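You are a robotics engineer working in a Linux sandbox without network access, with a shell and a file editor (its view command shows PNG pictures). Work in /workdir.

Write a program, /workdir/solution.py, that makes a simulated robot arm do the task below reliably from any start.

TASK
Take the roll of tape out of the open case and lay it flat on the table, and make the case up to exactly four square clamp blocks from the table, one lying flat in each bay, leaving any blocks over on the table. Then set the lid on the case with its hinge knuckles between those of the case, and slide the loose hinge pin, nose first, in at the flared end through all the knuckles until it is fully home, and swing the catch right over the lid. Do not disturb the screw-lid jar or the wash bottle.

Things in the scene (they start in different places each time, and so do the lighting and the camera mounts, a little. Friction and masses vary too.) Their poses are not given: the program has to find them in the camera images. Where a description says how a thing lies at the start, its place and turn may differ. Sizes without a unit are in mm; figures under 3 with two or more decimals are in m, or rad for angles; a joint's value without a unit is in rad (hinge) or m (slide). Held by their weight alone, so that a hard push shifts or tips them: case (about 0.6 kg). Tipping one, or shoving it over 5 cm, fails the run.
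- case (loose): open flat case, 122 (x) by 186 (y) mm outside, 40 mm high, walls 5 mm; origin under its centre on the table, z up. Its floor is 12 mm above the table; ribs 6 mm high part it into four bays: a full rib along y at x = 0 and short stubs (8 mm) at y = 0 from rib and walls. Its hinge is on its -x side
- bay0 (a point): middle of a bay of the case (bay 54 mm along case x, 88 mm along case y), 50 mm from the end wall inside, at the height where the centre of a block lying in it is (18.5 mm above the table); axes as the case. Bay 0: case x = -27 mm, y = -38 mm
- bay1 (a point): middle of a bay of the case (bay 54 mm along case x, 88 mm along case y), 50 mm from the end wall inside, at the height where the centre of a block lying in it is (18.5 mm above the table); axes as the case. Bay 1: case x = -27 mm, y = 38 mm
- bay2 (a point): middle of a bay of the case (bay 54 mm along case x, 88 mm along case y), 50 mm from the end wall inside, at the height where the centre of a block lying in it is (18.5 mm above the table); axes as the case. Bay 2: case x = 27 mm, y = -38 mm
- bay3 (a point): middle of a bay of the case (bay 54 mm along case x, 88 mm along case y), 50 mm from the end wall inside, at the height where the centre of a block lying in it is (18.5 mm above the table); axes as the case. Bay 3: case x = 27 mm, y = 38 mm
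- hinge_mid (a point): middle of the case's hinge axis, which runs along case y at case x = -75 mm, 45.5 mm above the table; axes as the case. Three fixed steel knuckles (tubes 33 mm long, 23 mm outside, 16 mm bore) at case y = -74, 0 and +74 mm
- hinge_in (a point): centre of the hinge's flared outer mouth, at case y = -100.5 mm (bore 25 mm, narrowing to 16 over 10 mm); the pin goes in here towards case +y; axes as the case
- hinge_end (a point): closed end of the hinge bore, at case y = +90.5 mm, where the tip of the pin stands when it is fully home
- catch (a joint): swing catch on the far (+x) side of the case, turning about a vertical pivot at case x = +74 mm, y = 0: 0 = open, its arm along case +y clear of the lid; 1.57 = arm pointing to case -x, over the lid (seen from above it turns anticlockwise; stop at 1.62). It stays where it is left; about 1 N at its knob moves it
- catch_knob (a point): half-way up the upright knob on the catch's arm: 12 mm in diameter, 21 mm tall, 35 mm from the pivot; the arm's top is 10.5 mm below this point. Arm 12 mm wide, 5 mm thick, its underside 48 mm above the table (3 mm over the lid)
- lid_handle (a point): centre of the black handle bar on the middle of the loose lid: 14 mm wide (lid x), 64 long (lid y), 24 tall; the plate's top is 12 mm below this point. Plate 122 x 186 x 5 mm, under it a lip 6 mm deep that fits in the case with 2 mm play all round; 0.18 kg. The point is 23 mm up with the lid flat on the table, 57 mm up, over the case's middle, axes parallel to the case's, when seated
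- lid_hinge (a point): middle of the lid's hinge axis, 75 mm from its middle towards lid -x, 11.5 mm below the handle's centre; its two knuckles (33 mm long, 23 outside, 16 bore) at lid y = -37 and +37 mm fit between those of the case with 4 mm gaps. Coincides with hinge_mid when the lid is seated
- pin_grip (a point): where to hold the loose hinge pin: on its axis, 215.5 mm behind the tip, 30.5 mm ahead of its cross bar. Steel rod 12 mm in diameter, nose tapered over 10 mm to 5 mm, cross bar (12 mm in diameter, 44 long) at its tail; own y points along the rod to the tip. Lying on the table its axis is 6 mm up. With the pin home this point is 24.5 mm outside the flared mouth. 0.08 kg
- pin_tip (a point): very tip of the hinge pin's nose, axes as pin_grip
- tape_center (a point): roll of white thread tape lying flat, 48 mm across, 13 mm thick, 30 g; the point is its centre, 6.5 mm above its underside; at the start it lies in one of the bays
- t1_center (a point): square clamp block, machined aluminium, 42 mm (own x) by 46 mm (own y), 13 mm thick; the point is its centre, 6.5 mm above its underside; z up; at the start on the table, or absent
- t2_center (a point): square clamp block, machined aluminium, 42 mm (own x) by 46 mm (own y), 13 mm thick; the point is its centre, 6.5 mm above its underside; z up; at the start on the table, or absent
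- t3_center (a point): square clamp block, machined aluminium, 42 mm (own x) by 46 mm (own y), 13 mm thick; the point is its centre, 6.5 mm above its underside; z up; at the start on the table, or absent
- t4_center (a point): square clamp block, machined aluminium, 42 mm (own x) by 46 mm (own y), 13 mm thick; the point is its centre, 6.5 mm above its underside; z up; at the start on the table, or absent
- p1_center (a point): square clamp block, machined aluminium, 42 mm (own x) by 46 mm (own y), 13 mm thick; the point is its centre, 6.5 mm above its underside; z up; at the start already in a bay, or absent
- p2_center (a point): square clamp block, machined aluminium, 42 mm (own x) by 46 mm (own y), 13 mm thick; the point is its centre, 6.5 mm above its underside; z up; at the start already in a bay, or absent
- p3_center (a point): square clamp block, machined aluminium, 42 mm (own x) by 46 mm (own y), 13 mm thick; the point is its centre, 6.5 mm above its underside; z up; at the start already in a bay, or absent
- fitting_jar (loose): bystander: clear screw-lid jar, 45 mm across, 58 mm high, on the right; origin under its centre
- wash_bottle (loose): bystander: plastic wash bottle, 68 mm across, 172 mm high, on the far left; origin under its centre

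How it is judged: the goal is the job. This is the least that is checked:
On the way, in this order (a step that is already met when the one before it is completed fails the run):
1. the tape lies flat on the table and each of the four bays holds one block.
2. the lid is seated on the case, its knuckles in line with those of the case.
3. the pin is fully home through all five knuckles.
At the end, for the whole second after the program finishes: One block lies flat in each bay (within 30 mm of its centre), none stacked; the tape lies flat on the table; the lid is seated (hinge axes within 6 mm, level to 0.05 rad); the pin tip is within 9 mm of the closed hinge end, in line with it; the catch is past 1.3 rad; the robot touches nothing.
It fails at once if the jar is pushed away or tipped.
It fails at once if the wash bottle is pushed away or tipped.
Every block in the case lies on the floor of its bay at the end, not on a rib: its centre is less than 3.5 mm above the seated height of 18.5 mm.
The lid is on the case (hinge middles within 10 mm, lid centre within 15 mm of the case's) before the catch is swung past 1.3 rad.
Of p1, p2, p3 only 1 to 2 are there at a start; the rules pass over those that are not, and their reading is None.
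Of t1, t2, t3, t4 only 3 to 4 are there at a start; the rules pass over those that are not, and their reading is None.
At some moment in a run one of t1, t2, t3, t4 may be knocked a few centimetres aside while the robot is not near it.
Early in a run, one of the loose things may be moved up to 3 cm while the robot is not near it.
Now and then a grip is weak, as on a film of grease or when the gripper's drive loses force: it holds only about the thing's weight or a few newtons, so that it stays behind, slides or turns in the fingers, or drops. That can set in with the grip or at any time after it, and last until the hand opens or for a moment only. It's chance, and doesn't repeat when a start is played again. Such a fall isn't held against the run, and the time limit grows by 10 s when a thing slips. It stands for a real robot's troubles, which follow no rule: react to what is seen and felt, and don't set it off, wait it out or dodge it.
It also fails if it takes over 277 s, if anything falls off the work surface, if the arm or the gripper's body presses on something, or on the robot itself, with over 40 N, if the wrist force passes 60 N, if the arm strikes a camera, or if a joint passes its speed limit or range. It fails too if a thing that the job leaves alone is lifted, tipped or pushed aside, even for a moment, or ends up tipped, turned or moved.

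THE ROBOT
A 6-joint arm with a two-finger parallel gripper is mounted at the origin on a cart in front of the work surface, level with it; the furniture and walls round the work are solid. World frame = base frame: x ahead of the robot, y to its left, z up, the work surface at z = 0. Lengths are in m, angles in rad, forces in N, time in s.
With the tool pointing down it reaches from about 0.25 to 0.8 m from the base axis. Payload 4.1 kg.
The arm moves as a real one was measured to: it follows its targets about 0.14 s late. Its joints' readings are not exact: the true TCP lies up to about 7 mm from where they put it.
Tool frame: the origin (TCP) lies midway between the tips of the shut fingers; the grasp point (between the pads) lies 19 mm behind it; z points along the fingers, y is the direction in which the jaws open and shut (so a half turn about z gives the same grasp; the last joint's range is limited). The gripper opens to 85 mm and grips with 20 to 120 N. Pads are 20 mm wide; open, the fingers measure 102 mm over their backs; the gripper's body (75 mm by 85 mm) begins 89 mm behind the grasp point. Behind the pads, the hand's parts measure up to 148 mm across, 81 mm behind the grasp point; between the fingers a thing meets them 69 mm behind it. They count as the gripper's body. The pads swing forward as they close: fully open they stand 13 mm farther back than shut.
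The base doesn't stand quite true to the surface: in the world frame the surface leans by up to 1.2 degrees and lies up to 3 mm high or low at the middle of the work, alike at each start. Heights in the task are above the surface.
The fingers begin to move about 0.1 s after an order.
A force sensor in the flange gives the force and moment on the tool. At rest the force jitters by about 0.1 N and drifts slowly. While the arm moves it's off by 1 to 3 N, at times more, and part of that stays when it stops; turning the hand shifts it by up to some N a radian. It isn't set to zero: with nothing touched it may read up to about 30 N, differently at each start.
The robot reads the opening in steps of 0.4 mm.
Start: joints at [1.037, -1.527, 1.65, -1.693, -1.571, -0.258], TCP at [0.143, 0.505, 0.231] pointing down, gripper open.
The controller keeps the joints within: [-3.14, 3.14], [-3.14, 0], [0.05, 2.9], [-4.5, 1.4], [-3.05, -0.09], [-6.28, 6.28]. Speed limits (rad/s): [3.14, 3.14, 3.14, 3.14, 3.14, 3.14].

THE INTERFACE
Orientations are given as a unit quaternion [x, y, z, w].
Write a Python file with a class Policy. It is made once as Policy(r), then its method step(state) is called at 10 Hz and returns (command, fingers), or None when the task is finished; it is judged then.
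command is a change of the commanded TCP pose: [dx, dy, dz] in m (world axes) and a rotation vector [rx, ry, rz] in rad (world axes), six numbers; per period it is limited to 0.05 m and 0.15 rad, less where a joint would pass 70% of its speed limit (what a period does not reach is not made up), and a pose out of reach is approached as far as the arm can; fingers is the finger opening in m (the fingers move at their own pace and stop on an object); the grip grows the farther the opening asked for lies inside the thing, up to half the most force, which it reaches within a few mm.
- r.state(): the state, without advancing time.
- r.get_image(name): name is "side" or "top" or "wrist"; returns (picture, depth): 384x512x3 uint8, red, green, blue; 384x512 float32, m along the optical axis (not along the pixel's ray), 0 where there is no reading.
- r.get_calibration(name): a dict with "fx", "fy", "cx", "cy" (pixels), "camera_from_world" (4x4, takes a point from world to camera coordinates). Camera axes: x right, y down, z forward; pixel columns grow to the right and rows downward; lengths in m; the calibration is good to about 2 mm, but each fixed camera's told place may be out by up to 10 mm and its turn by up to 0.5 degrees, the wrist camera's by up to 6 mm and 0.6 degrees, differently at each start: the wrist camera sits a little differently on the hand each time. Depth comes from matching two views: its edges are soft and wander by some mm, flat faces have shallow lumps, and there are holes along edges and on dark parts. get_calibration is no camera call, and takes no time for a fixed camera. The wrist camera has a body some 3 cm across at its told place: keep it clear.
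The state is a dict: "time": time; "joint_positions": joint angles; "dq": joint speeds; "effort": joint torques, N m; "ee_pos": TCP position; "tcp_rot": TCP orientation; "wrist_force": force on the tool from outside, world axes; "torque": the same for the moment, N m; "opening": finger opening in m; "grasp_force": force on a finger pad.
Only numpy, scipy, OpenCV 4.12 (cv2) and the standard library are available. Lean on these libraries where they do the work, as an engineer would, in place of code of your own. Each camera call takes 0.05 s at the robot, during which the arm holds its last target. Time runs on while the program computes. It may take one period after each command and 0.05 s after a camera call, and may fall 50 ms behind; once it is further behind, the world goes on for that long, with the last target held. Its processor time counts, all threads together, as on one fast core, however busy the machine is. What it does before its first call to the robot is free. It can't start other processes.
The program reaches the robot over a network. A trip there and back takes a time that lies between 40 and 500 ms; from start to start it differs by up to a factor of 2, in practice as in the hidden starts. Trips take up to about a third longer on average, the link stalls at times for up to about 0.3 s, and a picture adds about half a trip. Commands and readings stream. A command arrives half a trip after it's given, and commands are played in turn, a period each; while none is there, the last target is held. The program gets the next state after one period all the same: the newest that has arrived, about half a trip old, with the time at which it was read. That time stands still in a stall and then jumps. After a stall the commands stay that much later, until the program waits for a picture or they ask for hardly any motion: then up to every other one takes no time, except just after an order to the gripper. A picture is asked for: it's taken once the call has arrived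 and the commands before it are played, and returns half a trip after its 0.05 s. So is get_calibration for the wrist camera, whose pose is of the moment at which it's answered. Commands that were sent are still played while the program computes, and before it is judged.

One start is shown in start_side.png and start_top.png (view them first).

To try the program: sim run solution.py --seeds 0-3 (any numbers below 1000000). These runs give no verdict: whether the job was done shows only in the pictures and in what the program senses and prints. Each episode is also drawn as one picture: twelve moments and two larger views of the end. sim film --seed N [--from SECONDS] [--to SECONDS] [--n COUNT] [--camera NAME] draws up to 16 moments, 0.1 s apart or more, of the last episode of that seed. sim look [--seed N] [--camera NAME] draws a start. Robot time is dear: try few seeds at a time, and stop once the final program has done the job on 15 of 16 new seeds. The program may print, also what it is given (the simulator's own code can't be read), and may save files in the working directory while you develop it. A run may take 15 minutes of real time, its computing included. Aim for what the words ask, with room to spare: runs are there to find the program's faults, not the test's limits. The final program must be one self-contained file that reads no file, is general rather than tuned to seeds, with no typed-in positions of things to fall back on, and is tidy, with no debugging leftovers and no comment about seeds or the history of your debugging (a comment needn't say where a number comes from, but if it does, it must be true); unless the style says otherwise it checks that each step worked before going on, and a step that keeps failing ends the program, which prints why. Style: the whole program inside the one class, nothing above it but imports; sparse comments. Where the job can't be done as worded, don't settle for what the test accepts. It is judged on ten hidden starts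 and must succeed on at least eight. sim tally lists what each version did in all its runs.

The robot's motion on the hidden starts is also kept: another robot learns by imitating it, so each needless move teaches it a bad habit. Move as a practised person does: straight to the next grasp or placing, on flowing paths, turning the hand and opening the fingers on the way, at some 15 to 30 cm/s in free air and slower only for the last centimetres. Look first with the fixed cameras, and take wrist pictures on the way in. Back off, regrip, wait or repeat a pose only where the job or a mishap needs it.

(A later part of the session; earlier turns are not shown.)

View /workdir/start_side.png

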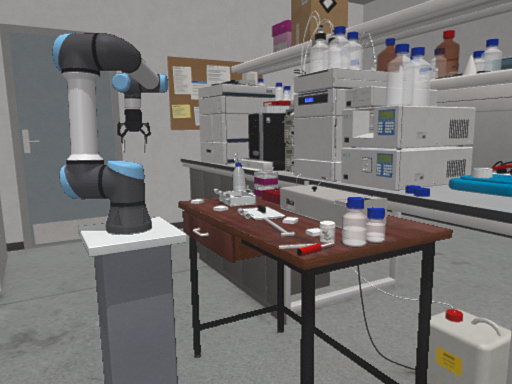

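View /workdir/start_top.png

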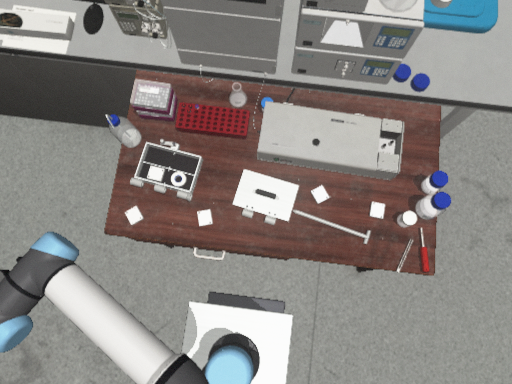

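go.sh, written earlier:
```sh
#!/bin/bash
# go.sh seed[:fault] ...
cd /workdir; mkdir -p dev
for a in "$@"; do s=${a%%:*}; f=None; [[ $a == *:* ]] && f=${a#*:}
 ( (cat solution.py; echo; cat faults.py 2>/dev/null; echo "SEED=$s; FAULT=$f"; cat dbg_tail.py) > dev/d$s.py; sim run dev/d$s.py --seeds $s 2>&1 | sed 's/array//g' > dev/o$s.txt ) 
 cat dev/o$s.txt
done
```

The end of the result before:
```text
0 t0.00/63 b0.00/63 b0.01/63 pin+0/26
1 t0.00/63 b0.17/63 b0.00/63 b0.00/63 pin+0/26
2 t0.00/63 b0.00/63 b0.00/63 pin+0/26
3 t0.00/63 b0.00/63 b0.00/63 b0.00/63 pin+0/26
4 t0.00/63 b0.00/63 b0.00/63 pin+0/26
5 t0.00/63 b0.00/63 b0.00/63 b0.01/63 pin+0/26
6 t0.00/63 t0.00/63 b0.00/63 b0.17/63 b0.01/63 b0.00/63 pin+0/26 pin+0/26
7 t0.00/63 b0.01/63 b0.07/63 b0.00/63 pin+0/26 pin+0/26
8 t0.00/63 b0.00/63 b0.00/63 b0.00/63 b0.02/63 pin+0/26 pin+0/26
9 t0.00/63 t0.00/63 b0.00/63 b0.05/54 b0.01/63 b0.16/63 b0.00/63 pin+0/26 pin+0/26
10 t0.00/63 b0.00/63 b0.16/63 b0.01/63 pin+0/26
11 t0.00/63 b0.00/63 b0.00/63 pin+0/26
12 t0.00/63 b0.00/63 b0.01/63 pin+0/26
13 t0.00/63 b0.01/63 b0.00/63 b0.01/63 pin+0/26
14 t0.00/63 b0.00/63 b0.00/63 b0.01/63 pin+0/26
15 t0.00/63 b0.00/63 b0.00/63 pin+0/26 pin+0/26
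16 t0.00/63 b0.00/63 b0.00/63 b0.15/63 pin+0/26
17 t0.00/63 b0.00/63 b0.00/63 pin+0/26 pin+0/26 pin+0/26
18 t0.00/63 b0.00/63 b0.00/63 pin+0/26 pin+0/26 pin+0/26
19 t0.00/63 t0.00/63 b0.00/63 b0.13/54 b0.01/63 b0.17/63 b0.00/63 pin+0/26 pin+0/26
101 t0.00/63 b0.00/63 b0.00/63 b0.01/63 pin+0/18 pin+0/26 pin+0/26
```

```bash
cd /workdir && cat >> faults.py <<'E'
def hemmed(g):
    def f(s,st,c):
        if not hasattr(s,'_h'):
            s._h=1;o=s.best_grip
            def b(p,planning=False):
                r=o(p,planning)
                if s._h and not planning and p.kind=='block': s._h=0; return (1.2,)+r[1:]
                return r
            s.best_grip=b
        return g(s,st,c)
    return f
E
./go.sh "19:hemmed(faults(('transfer',1,.5,.008,2)))" | cut -c1-170; sim run solution.py --seeds 101
```

```text
seed 19: ran (81.63 s, 0.28 s of it while the program computed)
  peaks (forces smoothed over 0.04 s; joint_speed as a share of its limit): {'wrist_N': 7.75, 'joint_speed': 0.41}
  printed:
    2.9 catch now 0.22
    2.9 case [527.8 243.6  12.2   0.3  -1.5  -8.3] 0.69 catch 0.22
    2.9 pieces t[-26.8  40.   24.9  -0.4   0.2   9.3] 3
    4.6 took [0.0468] 45.4 15 N
    5.1 INJECT transfer
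    5.6 s, fill_case: it slipped out of the fingers
    7.2 case [529.2 244.3  12.8   0.4  -1.6  -8.3] 0.74 catch 0.22
    7.2 pieces t[-30.5  54.6  24.8   0.2   0.4   7.5] 3
    12.5 BUMP /transfer
    14.8 case [528.2 243.7  10.9   0.4  -1.5  -8.4] 0.69 catch 0.20
    14.8 pieces t[-27.6  38.7  24.8   0.   -0.1   9.8] 3
    16.3 took [0.0468] 45.4 15 N
    17.9 held [('tape', ([-0.3, -0.3, 12. ,  0.3,  0.2,  8.5]))]
    19.4 pieces t[-50.1 160.   14.2   0.3   0.2   8.6] 2
    21.2 pieces b[-134.    36.7   14.6    0.2   -0.   113.7] 2
    25.3 BUMP /transfer
    27.9 pieces b[-153.7   32.7   13.8    0.7   -0.   112.9] 2
    29.3 took [0.042, 0.046] 40.6 16 N
    30.8 held [('block', ([-0.1,  1.4, 12.1,  0. , -0. , 89.3]))]
    30.8 case [527.3 244.   11.7   0.4  -1.5  -8.2] 0.63 catch 0.21
    32.5 pieces b[ 27.4  37.4  24.6  -0.2  -0.1 179.6] b[-28.5  40.8  24.4   0.3  -0.   89.5] 3
    35.1 pieces b[  58.4 -408.6   10.9   -0.2    0.   138.7] 1
    36.5 took [0.042, 0.046] 40.6 15 N
    38.8 held [('block', ([-0.3,  1.1, 11.3,  0.4, -0.1, 89.8]))]
    38.8 case [526.9 240.2  10.7   0.2  -1.5  -8.1] 0.7 catch 0.17
    40.5 pieces b[ 27.6 -41.1  24.4   0.3  -0.   89.5] 2
    43.3 pieces b[  45.3 -571.5   11.1    0.2    0.1   34.6] 1
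    44.8 took [0.046, 0.042] 44.6 15 N
    47.7 held [('block', ([ -1.4,   0.3,  11.1,  -0. ,  -0. , 179.5]))]
    47.7 case [526.6 241.3  11.2   0.3  -1.5  -8.3] 0.67 catch 0.21
    49.4 pieces b[ 27.9 -41.3  24.4   0.2  -0.1  89.7] b[-29.1 -41.2  24.5   0.3  -0.1 179.7] 4
    52.0 took [0.012] 10.6 10 N
    53.3 catch now -0.03
    55.4 lid/case [ -39.5 -252.2   10.1   -0.4    0.3 -169.1] hand/lid [-3.3 -1.1 81.9 -0.8 -0.2 90.3] 0.92
    56.9 took [0.014] 12.6 15 N
    60.8 lid/case [-0.8 -0.9 78.1  0.   0.1  0.1] hand/lid [ 0.7  0.9  6.8 -0.  -0.1 89.9] 0.91
    60.8 hinge d [ 2.1  0.1  0.1  0.2  0.1 -0.6] 0.89
    62.4 lid/case [-0.3 -0.1 44.5 -0.   0.  -0.1] hand/lid [ 0.9  1.   8.   0.  -0.1 89.9] 0.69
    62.4 hinge d [-0.3  0.  -0.3  0.   0.  -0.1] 0.81
    65.4 pin/home [-470.   -60.1  -40.1    0.5    0.5    0.2] 0.98
    67.0 took [0.012] 4.0 61 N
    68.9 hand/pin [-92.5  -0.   -3.    0.   -0.3   0. ]
    70.5 hand/pin [-92.5  -0.1  -2.4  -0.   -0.   -0.7]
    74.1 lid/case [-2.2  0.7 44.3 -0.2  0.  -0.1] hand/lid [ -72.5 -125.8   -1.6    0.5   -0.    90.1] 0.69
    74.1 closed [526.3 242.2  10.6   0.3  -1.3  -9.1] catch -0.03
    74.1 pin/home [-0.5 -0.   0.   0.  -0.   0. ] 0.69
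    76.0 lid/case [ 3.5 -1.1 45.2  0.2 -0.1  0.2] hand/lid [71.4 35.6 54.5 -0.1  0.1 88.2] 0.6
    76.0 catch now 0.09
    76.0 closed [529.7 240.8  11.1   0.5  -1.4  -8.8] catch 0.09
    77.3 took [0.012] 10.6 10 N
    79.4 catch now 1.56
    Done: four blocks in, tape out, lid seated, pin home, catch closed.
seed 19 drawn, picture: /workdir/pics/film_53_19.png
1 run
seed 101: ran (54.89 s, 0.21 s of it while the program computed)
  peaks (forces smoothed over 0.04 s; joint_speed as a share of its limit): {'wrist_N': 7.07, 'joint_speed': 0.51}
  printed:
    Done: four blocks in, tape out, lid seated, pin home, catch closed.
seed 101 drawn, picture: /workdir/pics/film_54_101.png
1 run
```

```bash
cd /workdir && cp solution.py v_final2.py; sim run solution.py --seeds 104-107
```

```text
seed 104: ran (54.17 s, 0.22 s of it while the program computed)
  peaks (forces smoothed over 0.04 s; joint_speed as a share of its limit): {'wrist_N': 9.55, 'joint_speed': 0.5}
  printed:
    36.2 s, insert_pin: the pin has turned in the fingers
    Done: four blocks in, tape out, lid seated, pin home, catch closed.
seed 105: ran (56.83 s, 0.16 s of it while the program computed)
  peaks (forces smoothed over 0.04 s; joint_speed as a share of its limit): {'wrist_N': 5.9, 'joint_speed': 0.39}
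  printed:
    Done: four blocks in, tape out, lid seated, pin home, catch closed.
seed 106: ran (58.0 s, 0.12 s of it while the program computed)
  peaks (forces smoothed over 0.04 s; joint_speed as a share of its limit): {'wrist_N': 6.51, 'joint_speed': 0.53}
  printed:
    Done: four blocks in, tape out, lid seated, pin home, catch closed.
seed 107: ran (48.7 s, 0.2 s of it while the program computed)
  peaks (forces smoothed over 0.04 s; joint_speed as a share of its limit): {'wrist_N': 5.88, 'joint_speed': 0.47}
  printed:
    Done: four blocks in, tape out, lid seated, pin home, catch closed.
seed 104 drawn, picture: /workdir/pics/film_58_104.png
seed 105 drawn, picture: /workdir/pics/film_58_105.png
seed 106 drawn, picture: /workdir/pics/film_58_106.png
seed 107 drawn, picture: /workdir/pics/film_58_107.png
4 run
```

```bash
cd /workdir && cat > ends.py <<'E'
import sys,glob,cv2,numpy as np,os
o=[]
for s in sys.argv[1:]:
    f=max(glob.glob(f'pics/film_*_{s}.png'),key=os.path.getmtime);im=cv2.imread(f)[675:].copy()
    cv2.putText(im,s,(500,40),0,1.2,(0,255,0),3);o.append(cv2.resize(im,None,fx=.8,fy=.8,interpolation=cv2.INTER_AREA))
cv2.imwrite('a.png',np.vstack([np.hstack(o[i:i+2]) for i in range(0,len(o),2)]))
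E
python3 ends.py 104 105 106 107; f=$(sim film --seed 104 --from 18 --to 44 --n 16 --camera wrist | sed 's/picture: //'); cp $f b.png
```

View /workdir/a.png

View /workdir/b.png

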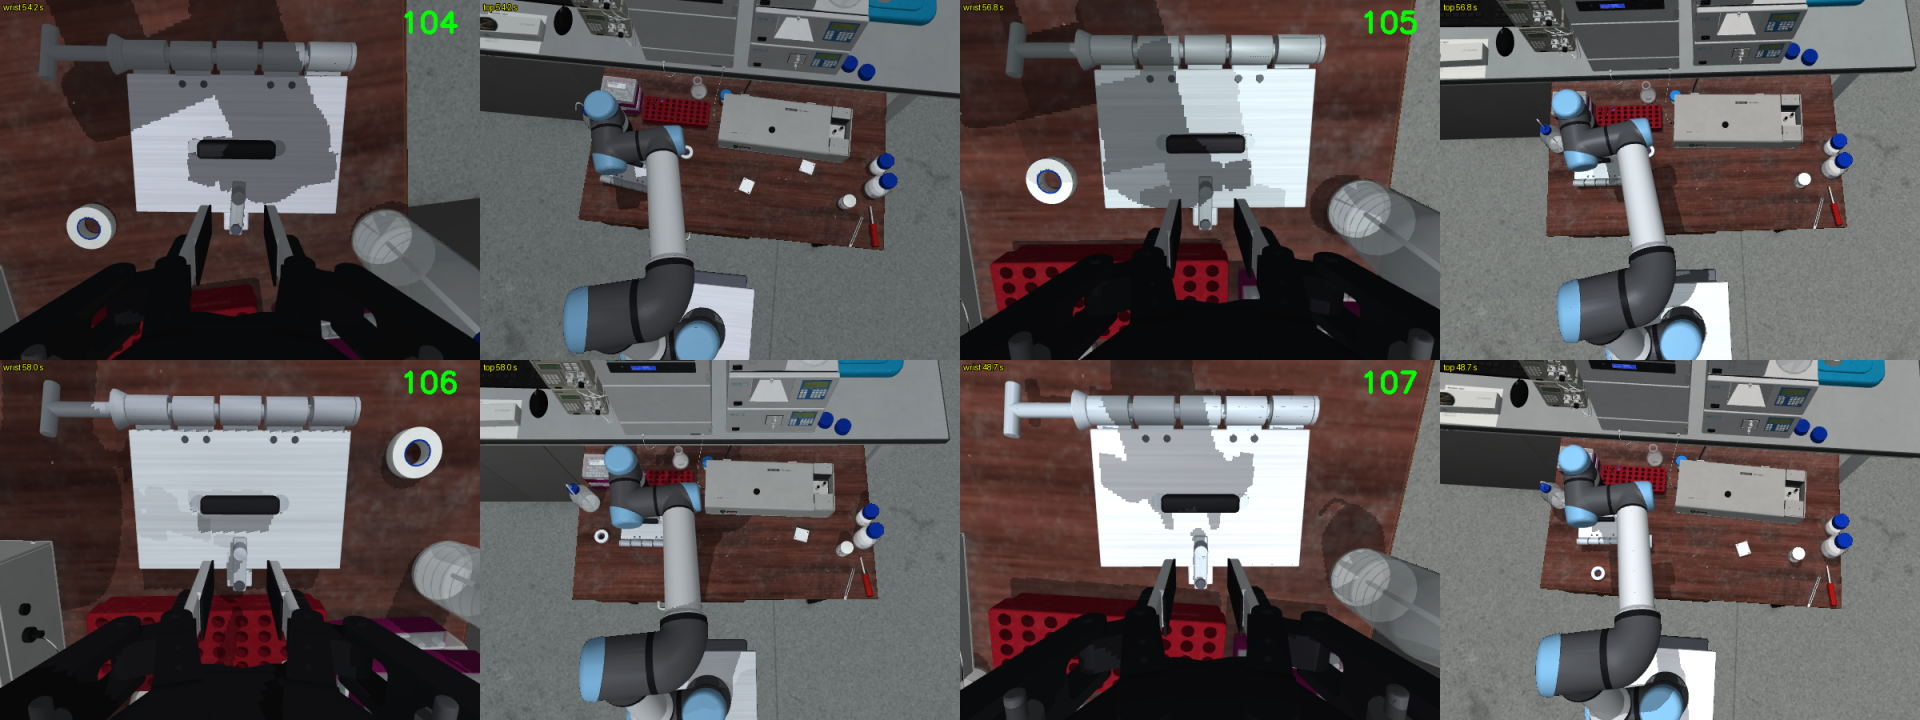

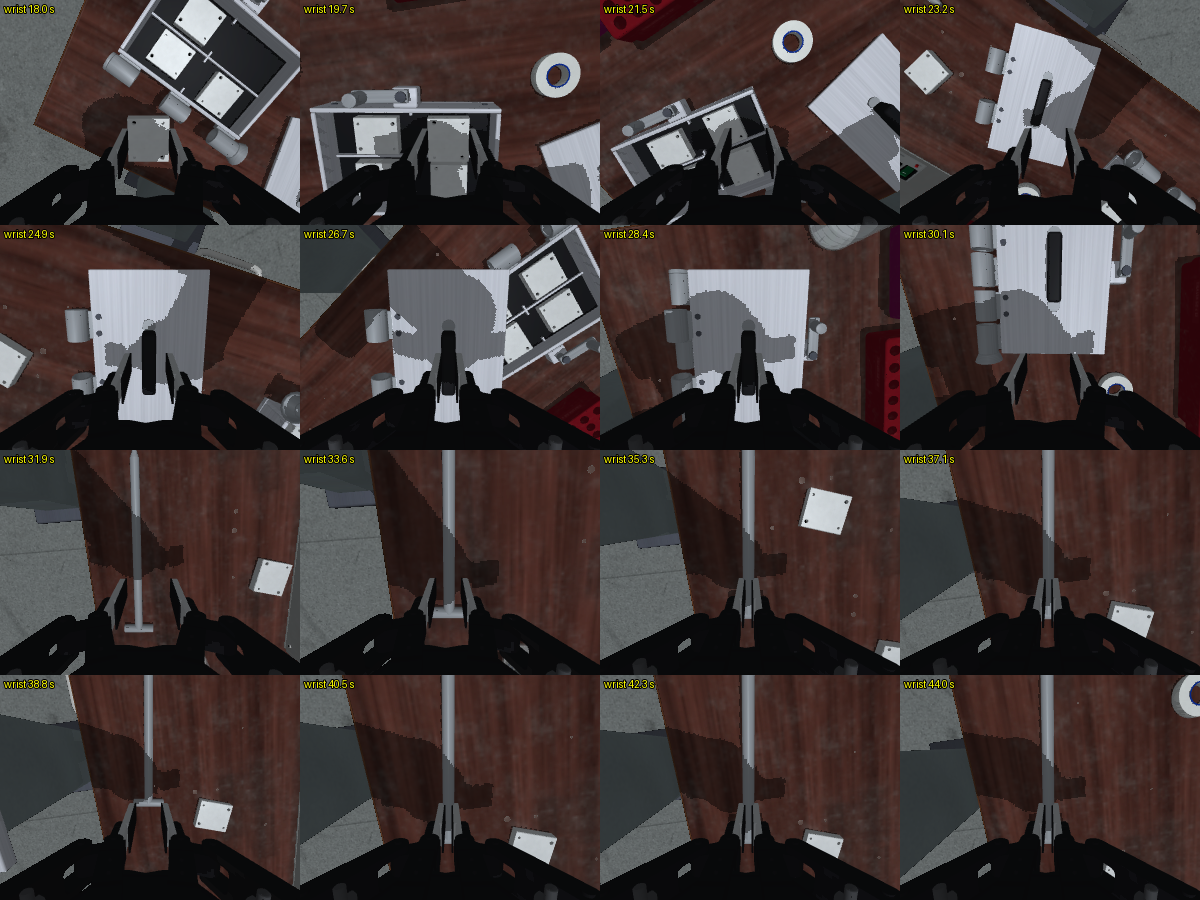

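```bash
cd /workdir && f=$(sim film --seed 104 --from 36 --to 42.3 --n 2 --camera side | sed 's/picture: //'); python3 -c "
import cv2;im=cv2.imread('$f');print(im.shape);cv2.imwrite('b.png',cv2.resize(im,None,fx=1.6,fy=1.6,interpolation=cv2.INTER_CUBIC))"; sim run solution.py --seeds 108-111; python3 ends.py 108 109 110 111
```

View /workdir/b.png

View /workdir/a.png

```text
(450, 1200, 3)
seed 108: ran (58.72 s, 0.28 s of it while the program computed)
  peaks (forces smoothed over 0.04 s; joint_speed as a share of its limit): {'wrist_N': 6.37, 'joint_speed': 0.49}
  printed:
    Done: four blocks in, tape out, lid seated, pin home, catch closed.
seed 109: ran (52.01 s, 0.28 s of it while the program computed)
  peaks (forces smoothed over 0.04 s; joint_speed as a share of its limit): {'wrist_N': 7.0, 'joint_speed': 0.44}
  printed:
    Done: four blocks in, tape out, lid seated, pin home, catch closed.
seed 110: ran (58.09 s, 0.11 s of it while the program computed)
  peaks (forces smoothed over 0.04 s; joint_speed as a share of its limit): {'wrist_N': 5.88, 'joint_speed': 0.48}
  printed:
    Done: four blocks in, tape out, lid seated, pin home, catch closed.
seed 111: ran (50.11 s, 0.19 s of it while the program computed)
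  peaks (forces smoothed over 0.04 s; joint_speed as a share of its limit): {'wrist_N': 7.52, 'joint_speed': 0.47}
  printed:
    Done: four blocks in, tape out, lid seated, pin home, catch closed.
seed 108 drawn, picture: /workdir/pics/film_62_108.png
seed 109 drawn, picture: /workdir/pics/film_62_109.png
seed 110 drawn, picture: /workdir/pics/film_62_110.png
seed 111 drawn, picture: /workdir/pics/film_62_111.png
4 run
```

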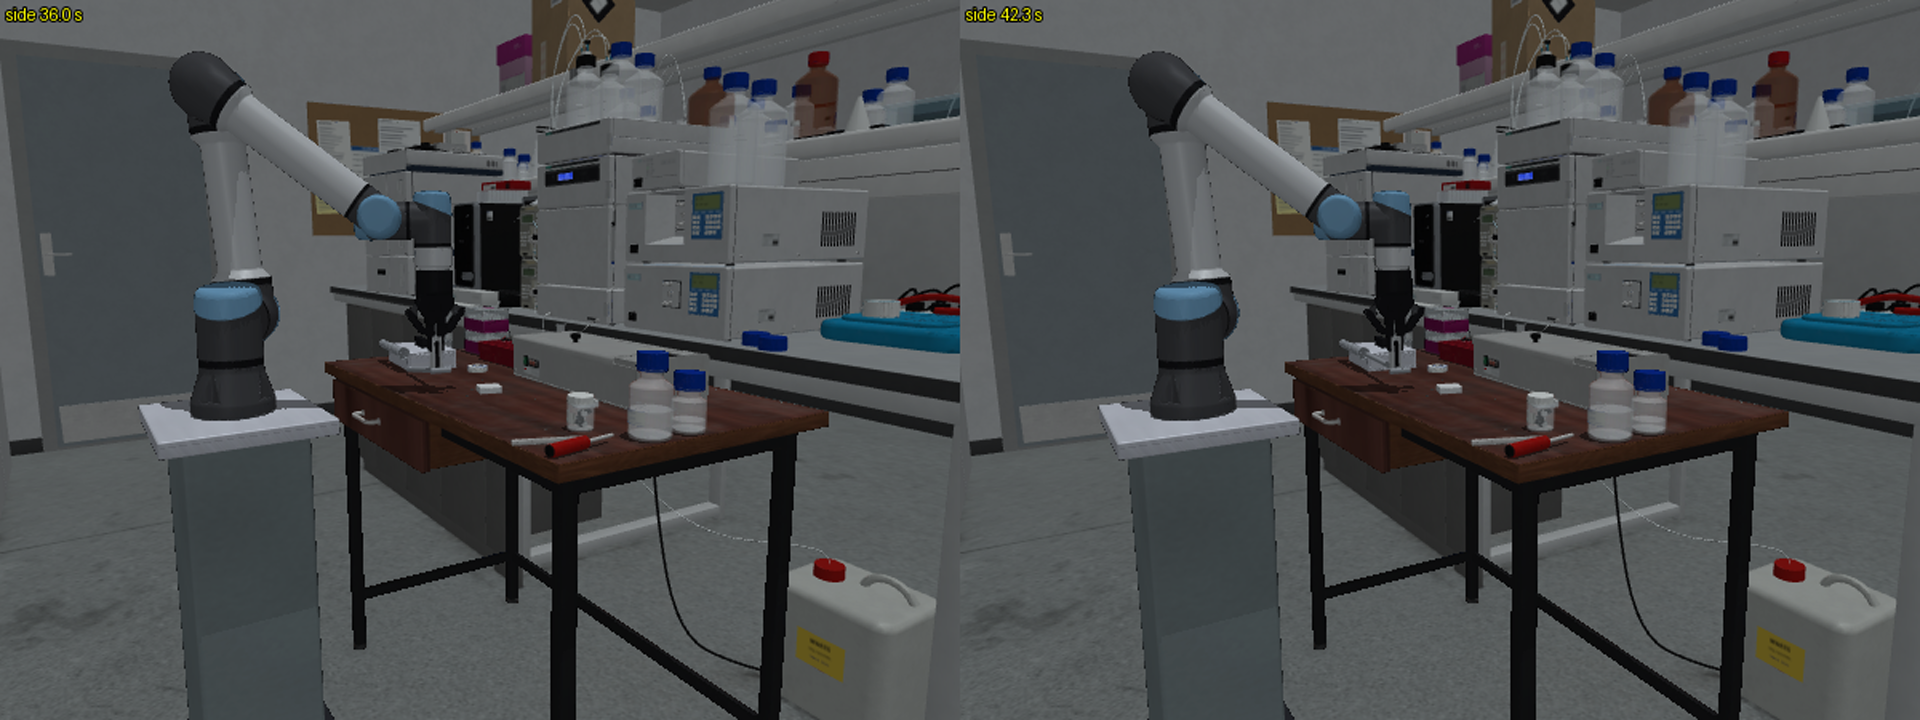

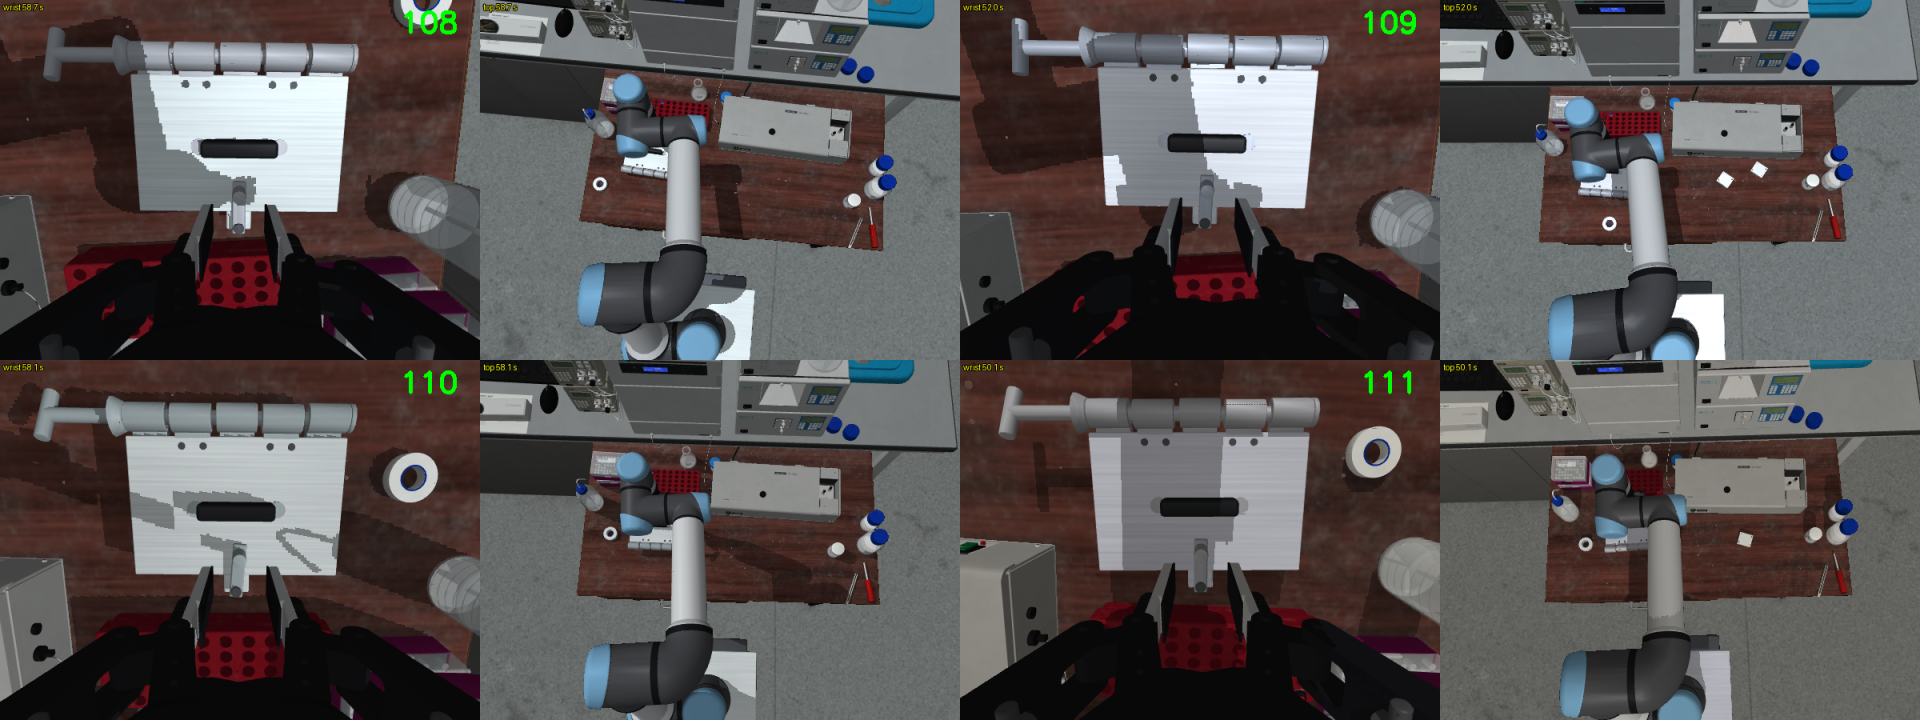

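```bash
cd /workdir && sim run solution.py --seeds 112-115; python3 ends.py 112 113 114 115
```

View /workdir/a.png

```text
seed 112: ran (48.18 s, 0.23 s of it while the program computed)
  peaks (forces smoothed over 0.04 s; joint_speed as a share of its limit): {'wrist_N': 5.68, 'joint_speed': 0.52}
  printed:
    Done: four blocks in, tape out, lid seated, pin home, catch closed.
seed 113: ran (47.08 s, 0.23 s of it while the program computed)
  peaks (forces smoothed over 0.04 s; joint_speed as a share of its limit): {'wrist_N': 5.52, 'joint_speed': 0.48}
  printed:
    Done: four blocks in, tape out, lid seated, pin home, catch closed.
seed 114: ran (59.27 s, 0.07 s of it while the program computed)
  peaks (forces smoothed over 0.04 s; joint_speed as a share of its limit): {'wrist_N': 6.11, 'joint_speed': 0.47}
  printed:
    Done: four blocks in, tape out, lid seated, pin home, catch closed.
seed 115: ran (49.83 s, 0.21 s of it while the program computed)
  peaks (forces smoothed over 0.04 s; joint_speed as a share of its limit): {'wrist_N': 6.78, 'joint_speed': 0.57}
  printed:
    Done: four blocks in, tape out, lid seated, pin home, catch closed.
seed 112 drawn, picture: /workdir/pics/film_66_112.png
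seed 113 drawn, picture: /workdir/pics/film_66_113.png
seed 114 drawn, picture: /workdir/pics/film_66_114.png
seed 115 drawn, picture: /workdir/pics/film_66_115.png
4 run
```

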